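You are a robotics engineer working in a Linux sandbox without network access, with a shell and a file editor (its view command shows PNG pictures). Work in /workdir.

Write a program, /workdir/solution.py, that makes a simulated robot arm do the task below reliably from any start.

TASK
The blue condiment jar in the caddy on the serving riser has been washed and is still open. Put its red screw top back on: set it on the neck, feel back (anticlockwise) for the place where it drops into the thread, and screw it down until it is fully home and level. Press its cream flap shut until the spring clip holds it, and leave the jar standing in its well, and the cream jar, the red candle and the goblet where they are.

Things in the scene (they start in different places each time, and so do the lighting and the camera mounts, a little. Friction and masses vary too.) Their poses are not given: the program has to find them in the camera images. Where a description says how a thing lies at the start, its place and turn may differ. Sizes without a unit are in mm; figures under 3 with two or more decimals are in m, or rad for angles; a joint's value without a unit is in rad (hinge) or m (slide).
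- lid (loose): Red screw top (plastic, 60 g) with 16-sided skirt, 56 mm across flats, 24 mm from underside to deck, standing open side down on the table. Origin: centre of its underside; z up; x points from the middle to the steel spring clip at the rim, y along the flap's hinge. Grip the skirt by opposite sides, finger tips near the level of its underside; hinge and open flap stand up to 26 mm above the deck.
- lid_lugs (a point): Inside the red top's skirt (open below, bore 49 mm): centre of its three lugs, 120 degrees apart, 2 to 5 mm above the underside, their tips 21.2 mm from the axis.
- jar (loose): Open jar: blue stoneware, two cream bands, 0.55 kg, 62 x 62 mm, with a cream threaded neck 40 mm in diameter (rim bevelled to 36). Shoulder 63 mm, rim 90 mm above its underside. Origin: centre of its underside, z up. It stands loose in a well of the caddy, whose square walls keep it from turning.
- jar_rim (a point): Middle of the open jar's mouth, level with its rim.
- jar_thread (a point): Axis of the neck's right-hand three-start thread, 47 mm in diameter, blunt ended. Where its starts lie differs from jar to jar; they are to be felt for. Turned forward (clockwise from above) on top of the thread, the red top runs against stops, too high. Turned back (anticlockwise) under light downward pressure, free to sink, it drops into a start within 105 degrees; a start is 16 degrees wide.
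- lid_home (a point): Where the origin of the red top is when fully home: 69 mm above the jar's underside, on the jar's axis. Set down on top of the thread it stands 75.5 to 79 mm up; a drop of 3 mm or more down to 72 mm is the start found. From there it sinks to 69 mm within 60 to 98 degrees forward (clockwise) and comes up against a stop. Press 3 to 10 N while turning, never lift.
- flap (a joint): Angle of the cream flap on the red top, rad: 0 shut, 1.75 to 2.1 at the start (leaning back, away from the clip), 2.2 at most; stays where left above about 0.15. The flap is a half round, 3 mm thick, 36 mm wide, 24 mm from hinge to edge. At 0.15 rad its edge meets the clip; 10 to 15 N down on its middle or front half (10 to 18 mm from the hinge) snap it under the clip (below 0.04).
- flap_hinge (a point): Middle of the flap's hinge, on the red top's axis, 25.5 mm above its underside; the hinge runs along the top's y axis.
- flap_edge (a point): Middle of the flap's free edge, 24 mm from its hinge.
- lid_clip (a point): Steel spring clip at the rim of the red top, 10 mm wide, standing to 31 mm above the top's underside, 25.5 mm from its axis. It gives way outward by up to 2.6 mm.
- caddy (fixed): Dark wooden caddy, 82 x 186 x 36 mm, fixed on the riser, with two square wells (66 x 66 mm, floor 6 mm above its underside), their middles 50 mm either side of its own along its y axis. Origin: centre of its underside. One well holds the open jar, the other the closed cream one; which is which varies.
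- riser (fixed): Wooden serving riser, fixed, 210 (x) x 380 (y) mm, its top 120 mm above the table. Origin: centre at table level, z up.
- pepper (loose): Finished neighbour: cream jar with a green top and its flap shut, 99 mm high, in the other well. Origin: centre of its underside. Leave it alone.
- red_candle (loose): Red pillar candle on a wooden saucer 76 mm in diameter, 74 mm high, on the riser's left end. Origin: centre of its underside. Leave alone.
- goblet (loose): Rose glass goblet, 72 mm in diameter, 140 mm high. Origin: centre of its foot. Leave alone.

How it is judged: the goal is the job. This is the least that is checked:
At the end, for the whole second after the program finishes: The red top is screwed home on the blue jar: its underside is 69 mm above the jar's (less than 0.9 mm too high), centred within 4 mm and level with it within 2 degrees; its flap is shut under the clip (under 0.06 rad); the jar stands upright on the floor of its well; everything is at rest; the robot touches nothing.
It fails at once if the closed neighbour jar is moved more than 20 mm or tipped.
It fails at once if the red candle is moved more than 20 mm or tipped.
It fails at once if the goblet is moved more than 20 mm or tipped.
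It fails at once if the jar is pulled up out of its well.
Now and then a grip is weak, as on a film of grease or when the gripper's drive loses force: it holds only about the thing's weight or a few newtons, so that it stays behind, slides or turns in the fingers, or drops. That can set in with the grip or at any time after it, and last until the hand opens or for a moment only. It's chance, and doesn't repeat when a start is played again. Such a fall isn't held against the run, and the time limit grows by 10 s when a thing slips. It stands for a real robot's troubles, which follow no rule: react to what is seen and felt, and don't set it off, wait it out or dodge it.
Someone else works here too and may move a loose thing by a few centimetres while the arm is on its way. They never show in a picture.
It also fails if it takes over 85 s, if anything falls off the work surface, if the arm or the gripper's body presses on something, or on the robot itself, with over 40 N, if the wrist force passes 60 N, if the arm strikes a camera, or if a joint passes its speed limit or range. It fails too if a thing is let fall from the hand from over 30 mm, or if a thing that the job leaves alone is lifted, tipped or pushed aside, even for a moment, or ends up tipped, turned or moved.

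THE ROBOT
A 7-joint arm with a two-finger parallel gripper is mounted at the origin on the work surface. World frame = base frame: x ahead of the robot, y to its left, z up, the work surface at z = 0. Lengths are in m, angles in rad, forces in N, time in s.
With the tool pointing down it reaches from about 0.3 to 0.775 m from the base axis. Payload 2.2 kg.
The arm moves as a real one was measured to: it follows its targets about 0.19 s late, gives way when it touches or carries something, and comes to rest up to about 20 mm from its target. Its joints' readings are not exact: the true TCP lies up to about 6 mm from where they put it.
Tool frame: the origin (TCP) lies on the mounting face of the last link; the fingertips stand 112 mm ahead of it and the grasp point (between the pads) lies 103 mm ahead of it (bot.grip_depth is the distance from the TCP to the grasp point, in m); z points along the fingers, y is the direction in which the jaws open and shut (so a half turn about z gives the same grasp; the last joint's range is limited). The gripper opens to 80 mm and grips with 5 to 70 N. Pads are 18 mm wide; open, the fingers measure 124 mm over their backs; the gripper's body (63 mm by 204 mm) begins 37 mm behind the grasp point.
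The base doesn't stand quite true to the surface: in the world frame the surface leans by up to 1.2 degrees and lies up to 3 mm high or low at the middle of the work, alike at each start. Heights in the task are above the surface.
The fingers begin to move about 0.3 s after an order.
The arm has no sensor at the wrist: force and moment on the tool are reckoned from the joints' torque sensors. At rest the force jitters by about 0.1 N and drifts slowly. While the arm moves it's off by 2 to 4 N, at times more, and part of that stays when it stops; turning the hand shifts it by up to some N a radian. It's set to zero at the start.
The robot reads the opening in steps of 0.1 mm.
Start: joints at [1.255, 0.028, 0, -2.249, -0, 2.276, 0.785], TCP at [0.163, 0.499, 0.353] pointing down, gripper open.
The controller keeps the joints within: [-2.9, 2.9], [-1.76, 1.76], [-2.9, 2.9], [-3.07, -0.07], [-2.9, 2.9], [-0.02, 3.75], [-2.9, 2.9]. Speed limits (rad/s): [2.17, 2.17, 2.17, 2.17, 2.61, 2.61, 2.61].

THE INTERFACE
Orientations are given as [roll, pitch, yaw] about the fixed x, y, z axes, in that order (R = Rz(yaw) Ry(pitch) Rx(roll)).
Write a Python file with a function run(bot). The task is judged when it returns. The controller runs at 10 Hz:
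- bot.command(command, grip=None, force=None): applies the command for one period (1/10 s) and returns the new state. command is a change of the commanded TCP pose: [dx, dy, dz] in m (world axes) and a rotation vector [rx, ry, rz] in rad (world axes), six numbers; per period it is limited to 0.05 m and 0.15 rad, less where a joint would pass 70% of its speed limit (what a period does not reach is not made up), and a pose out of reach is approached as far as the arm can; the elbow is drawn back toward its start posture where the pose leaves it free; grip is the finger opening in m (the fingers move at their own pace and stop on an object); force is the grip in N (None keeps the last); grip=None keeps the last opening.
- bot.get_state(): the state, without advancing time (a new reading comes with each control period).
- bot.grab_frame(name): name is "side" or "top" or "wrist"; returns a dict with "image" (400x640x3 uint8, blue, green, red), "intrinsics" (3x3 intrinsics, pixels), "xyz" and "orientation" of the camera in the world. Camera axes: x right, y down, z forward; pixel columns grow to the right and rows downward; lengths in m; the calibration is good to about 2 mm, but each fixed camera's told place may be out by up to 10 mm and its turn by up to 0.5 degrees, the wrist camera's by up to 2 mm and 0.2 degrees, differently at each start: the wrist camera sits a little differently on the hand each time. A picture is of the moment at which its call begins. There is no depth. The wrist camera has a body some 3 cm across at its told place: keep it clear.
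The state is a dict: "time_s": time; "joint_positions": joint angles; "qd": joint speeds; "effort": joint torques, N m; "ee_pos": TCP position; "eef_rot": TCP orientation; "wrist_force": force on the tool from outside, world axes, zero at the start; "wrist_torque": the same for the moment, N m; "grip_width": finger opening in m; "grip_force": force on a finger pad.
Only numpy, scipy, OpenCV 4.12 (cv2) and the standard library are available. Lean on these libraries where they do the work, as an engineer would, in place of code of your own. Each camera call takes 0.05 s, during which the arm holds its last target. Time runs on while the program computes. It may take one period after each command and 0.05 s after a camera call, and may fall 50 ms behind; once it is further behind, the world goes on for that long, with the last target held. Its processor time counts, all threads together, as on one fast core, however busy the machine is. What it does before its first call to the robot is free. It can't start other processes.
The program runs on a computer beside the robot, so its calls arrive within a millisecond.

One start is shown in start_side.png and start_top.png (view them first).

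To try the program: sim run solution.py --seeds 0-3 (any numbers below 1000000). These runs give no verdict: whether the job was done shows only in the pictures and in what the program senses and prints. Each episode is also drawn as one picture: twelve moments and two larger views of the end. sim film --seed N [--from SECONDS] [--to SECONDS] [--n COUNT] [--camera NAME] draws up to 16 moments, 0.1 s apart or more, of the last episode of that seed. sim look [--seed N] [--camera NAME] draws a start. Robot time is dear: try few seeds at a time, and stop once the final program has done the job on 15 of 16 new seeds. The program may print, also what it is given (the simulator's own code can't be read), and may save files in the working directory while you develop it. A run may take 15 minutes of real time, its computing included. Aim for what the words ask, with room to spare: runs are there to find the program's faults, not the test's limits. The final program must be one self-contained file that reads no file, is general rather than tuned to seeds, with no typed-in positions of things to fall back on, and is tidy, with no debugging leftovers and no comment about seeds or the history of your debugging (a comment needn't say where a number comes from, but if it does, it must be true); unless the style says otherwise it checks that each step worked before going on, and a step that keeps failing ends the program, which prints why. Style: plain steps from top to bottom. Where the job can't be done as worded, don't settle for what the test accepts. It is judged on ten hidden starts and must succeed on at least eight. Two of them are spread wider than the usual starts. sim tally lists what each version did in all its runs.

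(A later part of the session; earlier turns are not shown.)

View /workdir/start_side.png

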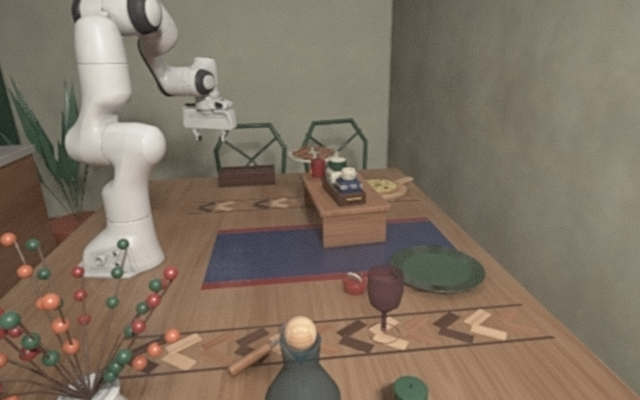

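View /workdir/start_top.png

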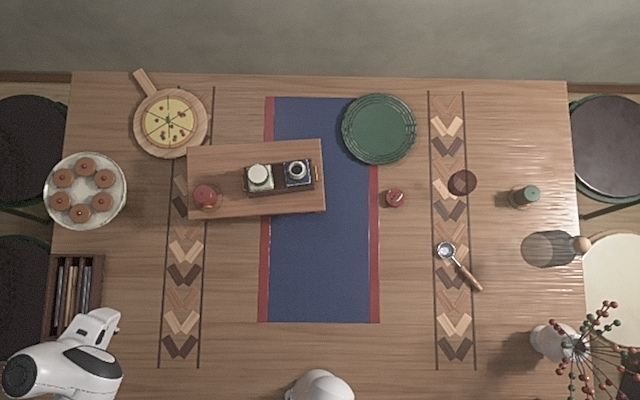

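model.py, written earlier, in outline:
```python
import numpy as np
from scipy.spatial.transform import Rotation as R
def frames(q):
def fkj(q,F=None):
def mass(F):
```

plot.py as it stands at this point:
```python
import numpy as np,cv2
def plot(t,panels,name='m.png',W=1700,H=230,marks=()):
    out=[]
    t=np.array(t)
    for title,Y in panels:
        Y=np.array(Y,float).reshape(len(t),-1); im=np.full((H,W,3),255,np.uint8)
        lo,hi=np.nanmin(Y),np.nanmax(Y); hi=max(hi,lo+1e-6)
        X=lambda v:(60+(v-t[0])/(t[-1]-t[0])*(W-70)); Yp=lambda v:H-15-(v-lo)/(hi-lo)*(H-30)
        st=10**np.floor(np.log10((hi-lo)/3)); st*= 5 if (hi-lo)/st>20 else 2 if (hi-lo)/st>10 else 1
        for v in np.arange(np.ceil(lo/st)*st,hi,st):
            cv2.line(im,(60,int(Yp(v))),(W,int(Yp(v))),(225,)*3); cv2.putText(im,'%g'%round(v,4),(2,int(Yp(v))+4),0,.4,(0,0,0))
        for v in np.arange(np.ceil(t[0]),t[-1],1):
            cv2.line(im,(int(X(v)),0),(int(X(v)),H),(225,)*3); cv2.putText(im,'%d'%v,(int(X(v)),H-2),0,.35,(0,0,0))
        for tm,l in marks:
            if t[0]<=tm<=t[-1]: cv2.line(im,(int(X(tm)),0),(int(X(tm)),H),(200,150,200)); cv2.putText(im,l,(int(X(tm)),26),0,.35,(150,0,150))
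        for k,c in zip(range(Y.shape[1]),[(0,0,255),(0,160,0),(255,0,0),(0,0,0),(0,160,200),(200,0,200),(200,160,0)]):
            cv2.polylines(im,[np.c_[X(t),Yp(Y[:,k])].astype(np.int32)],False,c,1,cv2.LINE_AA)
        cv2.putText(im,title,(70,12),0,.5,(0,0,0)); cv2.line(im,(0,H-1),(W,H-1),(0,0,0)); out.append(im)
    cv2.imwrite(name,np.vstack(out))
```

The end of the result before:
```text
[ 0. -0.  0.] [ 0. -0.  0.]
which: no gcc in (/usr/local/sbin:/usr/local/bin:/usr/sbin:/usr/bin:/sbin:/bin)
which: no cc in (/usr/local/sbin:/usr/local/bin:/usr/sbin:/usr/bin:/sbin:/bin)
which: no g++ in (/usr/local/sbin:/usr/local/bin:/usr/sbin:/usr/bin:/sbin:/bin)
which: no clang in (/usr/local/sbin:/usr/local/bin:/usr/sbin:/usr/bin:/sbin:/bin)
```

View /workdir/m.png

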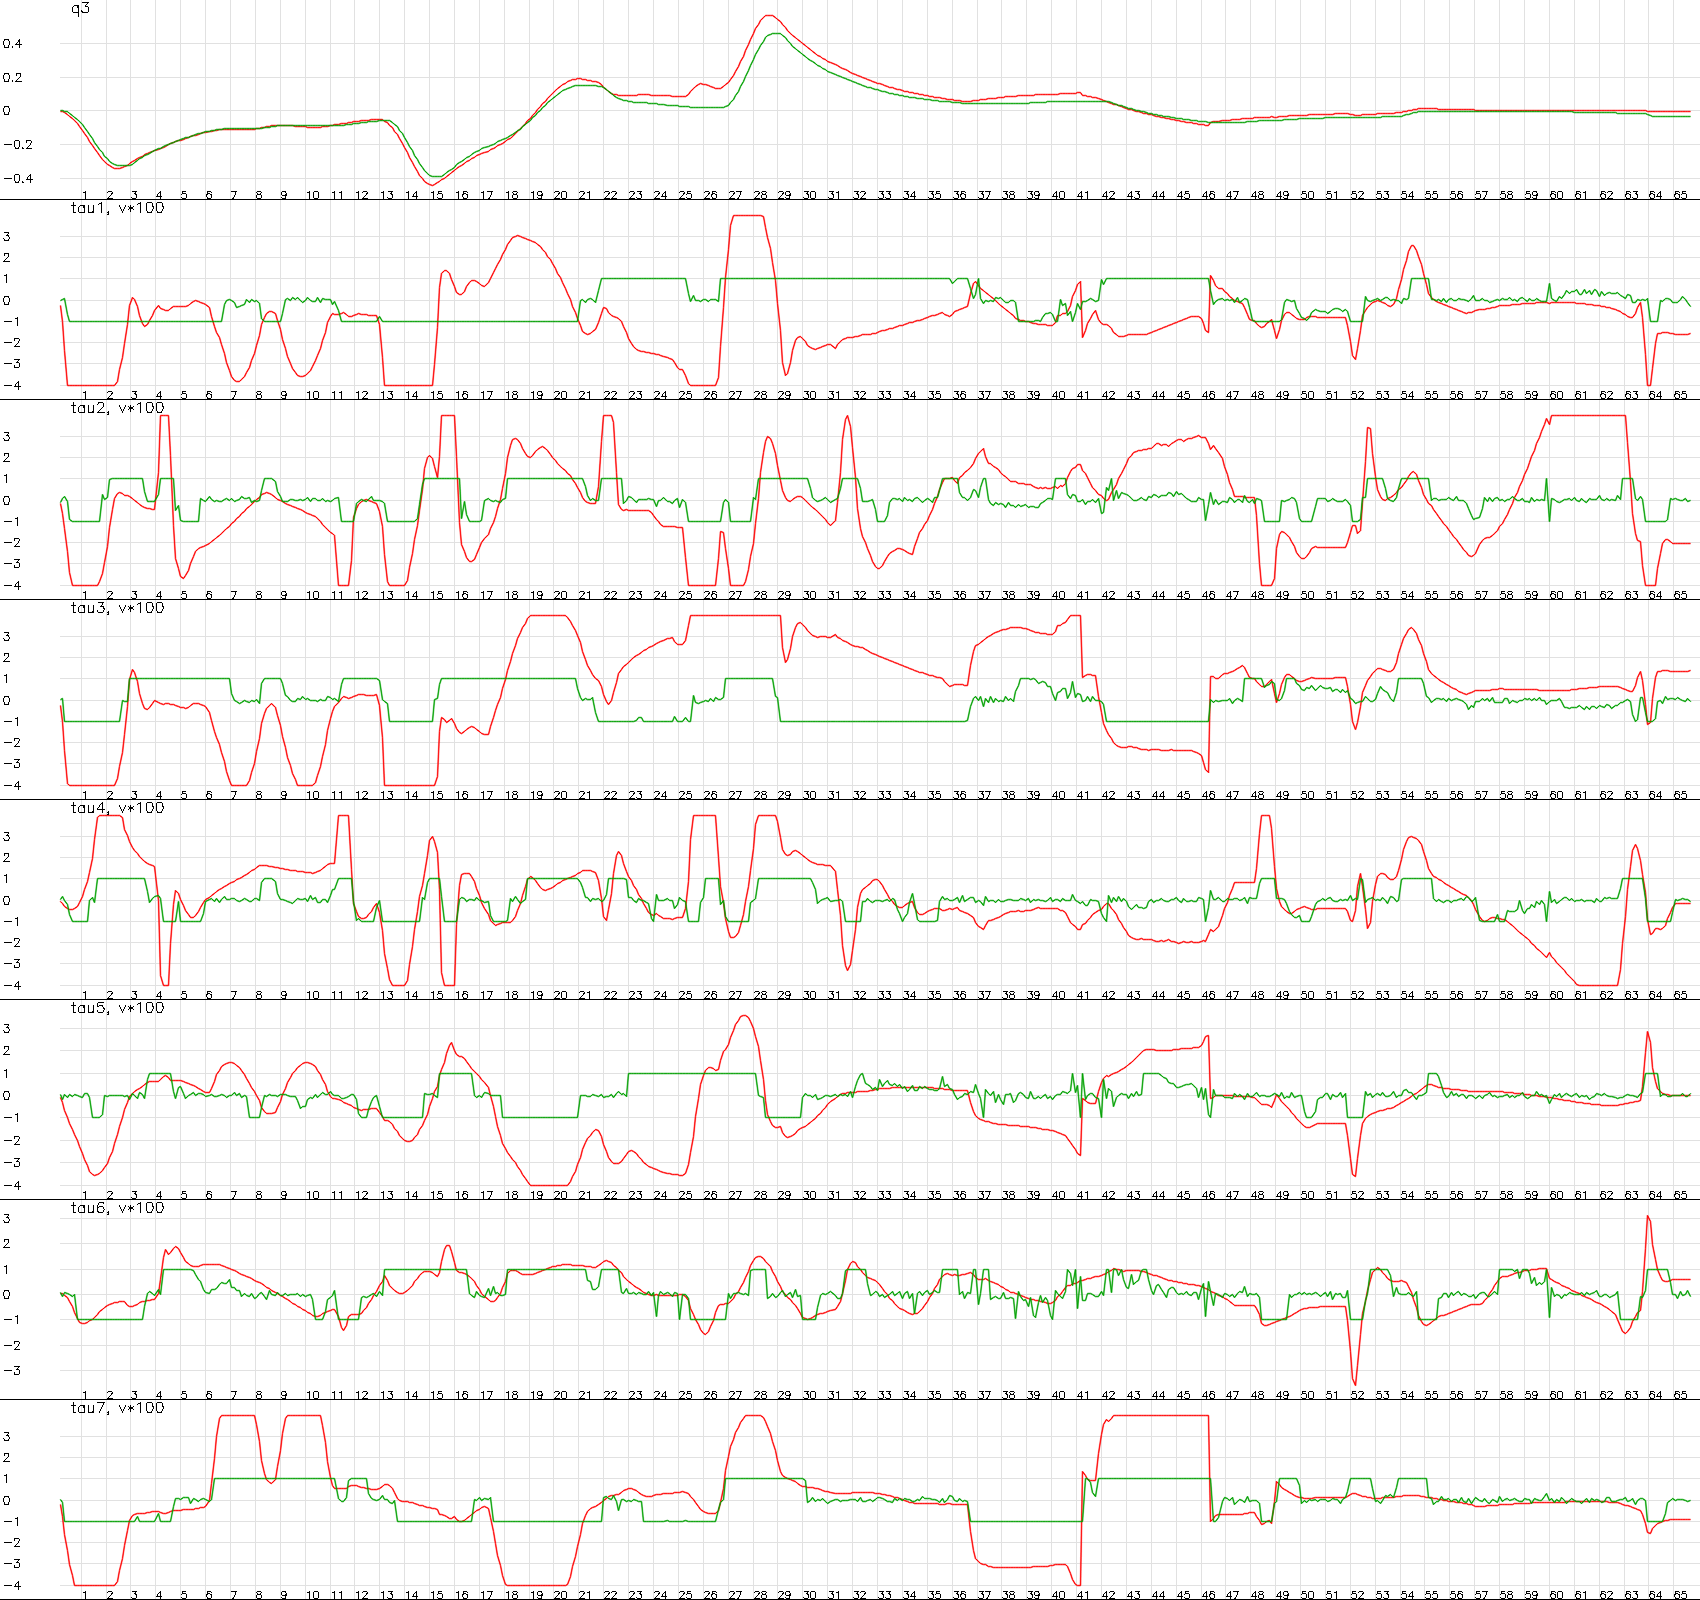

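```bash
cd /workdir; cat >> model.py <<'E'
class Fake:
    grip_depth=.1034
    def __init__(s,q,par,null=(.033,.3)):
        s.q=np.array(q);s.v=np.zeros(7);s.qd=s.q.copy();s.p,s.R,_=fkj(s.q);s.t=0;s.par=par;s.fr=np.zeros(7);s.null=null;s.hist=[s.qd.copy()]*3
    def get_state(s):
        p,Rm,_=fkj(s.q); return dict(time_s=s.t,ee_pos=p,eef_rot=R.from_matrix(Rm).as_euler('xyz'),grip_width=.08,wrist_force=np.zeros(3),joint_positions=s.q.copy(),qd=s.v.copy())
    def command(s,c,g=None,f=None):
        c=np.array(c); s.p=s.p+c[:3]; s.R=R.from_rotvec(c[3:]).as_matrix()@s.R
        s.qd=ik(s.qd,s.p,s.R,.036); s.hist=s.hist[1:]+[s.qd]
        fric,delay,ds,arm,ks,bias=s.par[:7],*s.par[7:11],s.par[11:14]
        F=frames(s.q);J=fkj(s.q,F)[2];M=mass(F)+arm*np.eye(7);K=ks*(np.diag(KQ)+J.T@np.diag(KX)@J);D=ds*(np.diag(DQ)+J.T@np.diag(DX)@J)
        dt=.0125;A=np.linalg.inv(M+dt*D);b=np.zeros(7);b[[1,3,5]]=bias
        for i in range(8):
            u=((i+.5)*dt-delay)/.1; H=s.hist
            qd=H[1]+(H[2]-H[1])*min(u,1) if u>0 else H[1]+(H[1]-H[0])*max(u,-1)
            v=A@(M@s.v+dt*(K@(qd-s.q)+b+s.fr))
            for it in range(2):
                for j in range(7):
                    n=min(max(s.fr[j]-v[j]/(A[j,j]*dt),-fric[j]),fric[j]); v=v+A[:,j]*(dt*(n-s.fr[j])); s.fr[j]=n
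            s.v=v;s.q=s.q+dt*v
        s.t+=.1; return s.get_state()
E
cat > id2.py <<'E'
import os;os.environ['OPENBLAS_NUM_THREADS']='1'
from model import *
import pickle
from scipy import optimize
from multiprocessing import Pool
from plot import plot
np.set_printoptions(precision=3,suppress=True,linewidth=200)
log,fr,_=pickle.load(open('d/r_63914.pkl','rb')); A=(fr[0]['st'],[l for l in log if l['time_s']<35])
log,fr=pickle.load(open('d/e1.pkl','rb')); cp=fr[0]['st']['ee_pos'];cr=R.from_euler('xyz',fr[0]['st']['eef_rot'])
for l in log: r=R.from_rotvec(l['cr']); l['c']=np.r_[l['cp']-cp,(r*cr.inv()).as_rotvec()];cp=l['cp'];cr=r
B=(fr[0]['st'],log[:400])
def res(par):
    out=[]
    for s0,log in (A,B):
        b=Fake(s0['joint_positions'],par)
        for l in log:
            s=b.command(l['c']); out.append(np.r_[(s['ee_pos']-l['ee_pos'])*1e3,150*(R.from_euler('xyz',s['eef_rot'])*R.from_euler('xyz',l['eef_rot']).inv()).as_rotvec()])
    return np.ravel(out)
x=np.array([.7,1.7,.7,1.1,.6,.8,.4,.03,1,.15,1,0,0,0]); st=np.array([.05]*7+[.003,.03,.02,.03,.05,.05,.05])
P=Pool(4)
def jac(x):
    r=P.map(res,[x]+list(x+np.diag(st))); return ((np.array(r[1:])-r[0])/st[:,None]).T
lo=[0]*7+[-.05,.3,0,.5,-2,-2,-2]
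r=optimize.least_squares(res,x,jac,x_scale=st,loss='soft_l1',max_nfev=9,bounds=(lo,np.inf)); print(r.x,r.fun.reshape(-1,6).std(0)); np.save('d/par.npy',r.x)
e=r.fun.reshape(-1,6); plot(np.arange(len(e))*.1,[('p',e[:,:3]),('r',e[:,3:])])
E
time python3 id2.py
```

```text
[ 0.803  0.734  0.626  0.645  0.542  0.475  0.363  0.037  0.948  0.074  0.678  0.709 -0.386  0.038] [0.564 0.568 0.858 0.499 0.669 0.507]

real	1m40.161s
user	5m0.693s
sys	0m0.418s
```

```bash
cd /workdir; cat > tune.py <<'E'
import os;os.environ['OPENBLAS_NUM_THREADS']='1'
from model import *
from scipy import optimize
from multiprocessing import Pool
import sys
np.set_printoptions(precision=3,suppress=True,linewidth=200)
par=np.load('d/par.npy'); UP=np.array([0,0,1.]); L=.112; MM=1e-3; DEG=np.pi/180
hr=lambda y,p=0:R.from_euler('xyz',[np.pi,p,y])
class Arm:
    def __init__(s,b,g):
        s.b=b;s.g=g;s.st=b.get_state();s.sent=s.st['ee_pos'],R.from_euler('xyz',s.st['eef_rot']);s.read();s.goal=np.r_[s.tip,s.st['eef_rot'][2],0];s.H=[s.goal]*4;s.I=np.zeros(6);s.e=np.zeros(6);s.log=[]
    def read(s): s.rot=R.from_euler('xyz',s.st['eef_rot']);s.tip=s.st['ee_pos']+s.rot.apply(L*UP)
    def step(s,goal):
        kp,ki,kd,rp,ri,rd,lim,w1,w2,pz,iz=s.g
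        ex=s.H[-1]*(1-w1-w2)+s.H[-2]*w1*0+s.H[-3]*w2+s.H[-2]*w1
        ex=np.array([1-w1-w2,w1,w2])@np.array([s.H[-2],s.H[-3],s.H[-4]])
        e=np.r_[ex[:3]-s.tip,(hr(*ex[3:])*s.rot.inv()).as_rotvec()]; l=np.repeat([lim*MM,lim*.25*DEG],3); e=e.clip(-l,l)
        s.I+=np.array([ki,ki,iz,ri,ri,ri])*e; tr=s.I+np.array([kp,kp,pz,rp,rp,rp])*e+np.repeat([kd,rd],3)*(e-s.e); s.e=e
        s.goal=np.array(goal);s.H.append(s.goal)
        r=R.from_rotvec(tr[3:])*hr(*goal[3:]); p=goal[:3]+tr[:3]-r.apply(L*UP)
        s.st=s.b.command(np.r_[p-s.sent[0],(r*s.sent[1].inv()).as_rotvec()]);s.sent=p,r;s.read()
        s.log.append(np.r_[(s.tip-s.goal[:3])*1e3,(s.rot*hr(*goal[3:]).inv()).as_rotvec()[:2]/DEG])
    def move(s,tip,yaw,speed=.35):
        a=s.goal;c=np.r_[tip,yaw,0]-a;n=int(15*np.hypot(np.linalg.norm(c[:3])/speed,abs(c[3])/1.35))+2
        for u in np.arange(1,n+1)/n: s.step(a+c*u*u*(3-2*u))
    def hold(s,n):
        for _ in range(n): s.step(s.goal)
def trial(g,jar,lid,fs,show=False):
    p=par.copy();p[:7]*=fs; a=Arm(Fake(Q0,p),g); cost=[]
    def sc(n,z=1):
        e=np.array(a.log[-n:]); cost.append(np.sqrt(np.mean(e[:,0]**2+e[:,1]**2+z*e[:,2]**2+4*(e[:,3]**2+e[:,4]**2))))
    a.move([*jar,.27],1);a.hold(10);sc(5)
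    a.move([*jar,.225],1,.08);sc(6,0);a.hold(6);sc(3)
    for i in range(14): a.step(a.goal-[0,0,.0015,0,0])
    sc(14,0)
    for i in range(12): a.step(a.goal+[0,0,0,.052,0])
    sc(12,0)
    a.move([*lid,.27],-1);a.move([*lid,.065],-1);a.hold(9);sc(4);a.move([*lid,.008],-1,.1);sc(6,0);a.hold(8);sc(5)
    a.move(a.goal[:3]+[.003,.002,0],-1);a.hold(9);sc(4)
    if show: return np.array(a.log),np.array(cost)
    return np.mean(cost)
CASES=[((.48,.26),(.43,-.24),1),((.70,-.02),(.56,-.35),1.2),((.55,.05),(.40,-.3),.8)]
def cost(g): return np.mean([trial(g,*c) for c in CASES])
if __name__=='__main__':
    P=Pool(4); rng=np.random.default_rng(0)
    m=np.array([.8,.4,.3,.8,.4,.3,3,.3,.1,.8,.4]); sd=np.array([.5,.2,.4,.5,.2,.4,1,.2,.1,.5,.2])
    print(cost(np.array([0,.3,0,0,.3,0,4,.3,.1,0,.3])),cost(m))
    for it in range(10):
        X=m+sd*rng.standard_normal((32,11)); X[:,6]=X[:,6].clip(.7,9); c=np.array(P.map(cost,X)); o=np.argsort(c)[:8]
        m=X[o].mean(0); sd=.7*sd+.3*X[o].std(0); print(c[o[0]],c[o].mean(),m,flush=True)
    print(trial(m,*CASES[0],True)[1]); np.save('d/g.npy',m)
E
time python3 tune.py
```

```text
4.285912218983818 3.393961955353719
1.9787598235159818 2.5687814944234026 [0.831 0.35  0.463 0.992 0.473 0.342 2.808 0.329 0.13  0.964 0.361]
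1.7764420579469615 2.2699725146106795 [0.896 0.229 0.558 1.059 0.446 0.457 2.33  0.384 0.124 1.329 0.376]
1.83513769790903 2.064756426595916 [0.922 0.243 0.421 0.763 0.454 0.536 1.902 0.446 0.132 1.521 0.291]
1.4863834732772592 1.800886118279851 [1.019 0.238 0.389 0.881 0.466 0.525 1.72  0.572 0.172 1.674 0.309]
1.5893758678243912 1.7593285858392145 [0.976 0.242 0.416 0.65  0.374 0.636 1.829 0.679 0.151 1.747 0.315]
1.337843753066295 1.6276801063073096 [0.966 0.202 0.489 0.982 0.442 0.733 1.664 0.688 0.155 1.662 0.288]
1.5097282872212652 1.6390399271156033 [0.814 0.254 0.465 0.987 0.597 0.619 1.557 0.661 0.167 1.863 0.279]
1.3583453011443556 1.504284262823502 [0.826 0.243 0.476 1.013 0.651 0.73  1.601 0.727 0.189 1.77  0.267]
1.3732320533884774 1.4992752829458527 [1.03  0.234 0.664 0.885 0.61  0.768 1.526 0.712 0.183 1.747 0.278]
1.37649694872886 1.4350983810869944 [1.097 0.218 0.814 0.901 0.643 0.847 1.558 0.742 0.189 1.551 0.294]
[0.956 0.995 0.965 0.83  0.428 0.996 2.709 0.832 1.259]

real	3m56.360s
user	14m17.363s
sys	0m0.363s
```

```bash
cd /workdir; python3 - <<'E'
s=open('tune.py').read()
s=s.replace("ex=np.array([1-w1-w2,w1,w2])@np.array([s.H[-2],s.H[-3],s.H[-4]])","ex=np.array([1-w1-w2,w1,w2])@np.array([s.H[-2],s.H[-3],s.H[-4]]); ex[3]=(s.H[-3][3]+s.H[-4][3])/2")
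s=s.replace("m=np.array([.8,.4,.3,.8,.4,.3,3,.3,.1,.8,.4]); sd=np.array([.5,.2,.4,.5,.2,.4,1,.2,.1,.5,.2])","m=np.array([1.2,.3,1,1,.6,.9,1.6,.6,.4,1.5,.3]); sd=np.array([.5,.15,.6,.4,.2,.4,.6,.2,.15,.4,.12])")
s=s.replace("range(10):\n        X","range(12):\n        X")
open('tune.py','w').write(s)
E
time python3 tune.py; python3 - <<'E'
from tune import *
from plot import plot
g=np.load('d/g.npy'); P=[]
for c in CASES+[((.5,.1),(.5,-.2),1.6)]:
    l,k=trial(g,*c,True); print(k); P+=[('pos',l[:,:3].clip(-5,5)),('tilt',l[:,3:])]
n=min(len(p[1]) for p in P); plot(np.arange(n)*.1,[(a,b[:n]) for a,b in P],H=170)
E
```

View /workdir/m.png

```text
4.3102480541284125 1.6783189487563295
1.4751871834503412 1.684643425329761 [1.164 0.287 1.025 0.872 0.54  0.695 1.671 0.582 0.336 1.312 0.316]
1.5221872589618723 1.673373228619944 [1.031 0.264 0.859 0.879 0.58  0.889 1.686 0.457 0.327 1.331 0.304]
1.364330060332198 1.4709415894556228 [0.973 0.257 0.769 0.643 0.551 0.885 1.764 0.422 0.341 1.44  0.265]
1.3479836213113956 1.5598610727016287 [1.086 0.23  0.475 0.639 0.579 0.812 1.731 0.429 0.349 1.344 0.249]
1.2542157368786209 1.4326854326710179 [1.055 0.242 0.428 0.442 0.539 0.872 1.867 0.513 0.343 1.448 0.249]
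1.2917958512744379 1.4464502925257257 [1.095 0.208 0.616 0.582 0.556 0.816 1.806 0.542 0.293 1.43  0.254]
1.2602160301679837 1.3696898724200477 [1.014 0.236 0.635 0.573 0.611 0.71  1.671 0.557 0.296 1.551 0.247]
1.284256013220696 1.3978131982864959 [0.875 0.241 0.62  0.641 0.644 0.763 1.597 0.619 0.261 1.482 0.249]
1.2425829025852022 1.344106433507211 [0.938 0.236 0.768 0.661 0.564 0.86  1.697 0.57  0.259 1.535 0.244]
1.2409829381309543 1.296018245872732 [1.013 0.211 0.792 0.669 0.553 0.804 1.813 0.572 0.286 1.444 0.249]
1.2404008491344927 1.2859655519861728 [0.954 0.208 0.932 0.667 0.606 0.849 1.85  0.561 0.286 1.371 0.258]
1.1585957726240375 1.27394474470027 [1.038 0.2   0.816 0.737 0.53  0.764 1.756 0.531 0.317 1.198 0.27 ]
[0.886 0.869 0.68  0.769 0.537 0.784 2.603 0.728 1.087]
[0.886 0.869 0.68  0.769 0.537 0.784 2.603 0.728 1.087]
[3.774 1.126 0.98  0.563 1.01  2.108 2.688 0.874 0.636]
[1.571 0.964 0.368 0.544 0.627 0.942 2.749 0.3   0.985]
[2.955 3.169 2.441 1.327 0.832 2.059 3.623 1.063 1.24 ]

real	4m40.986s
user	16m46.196s
sys	0m0.368s
```

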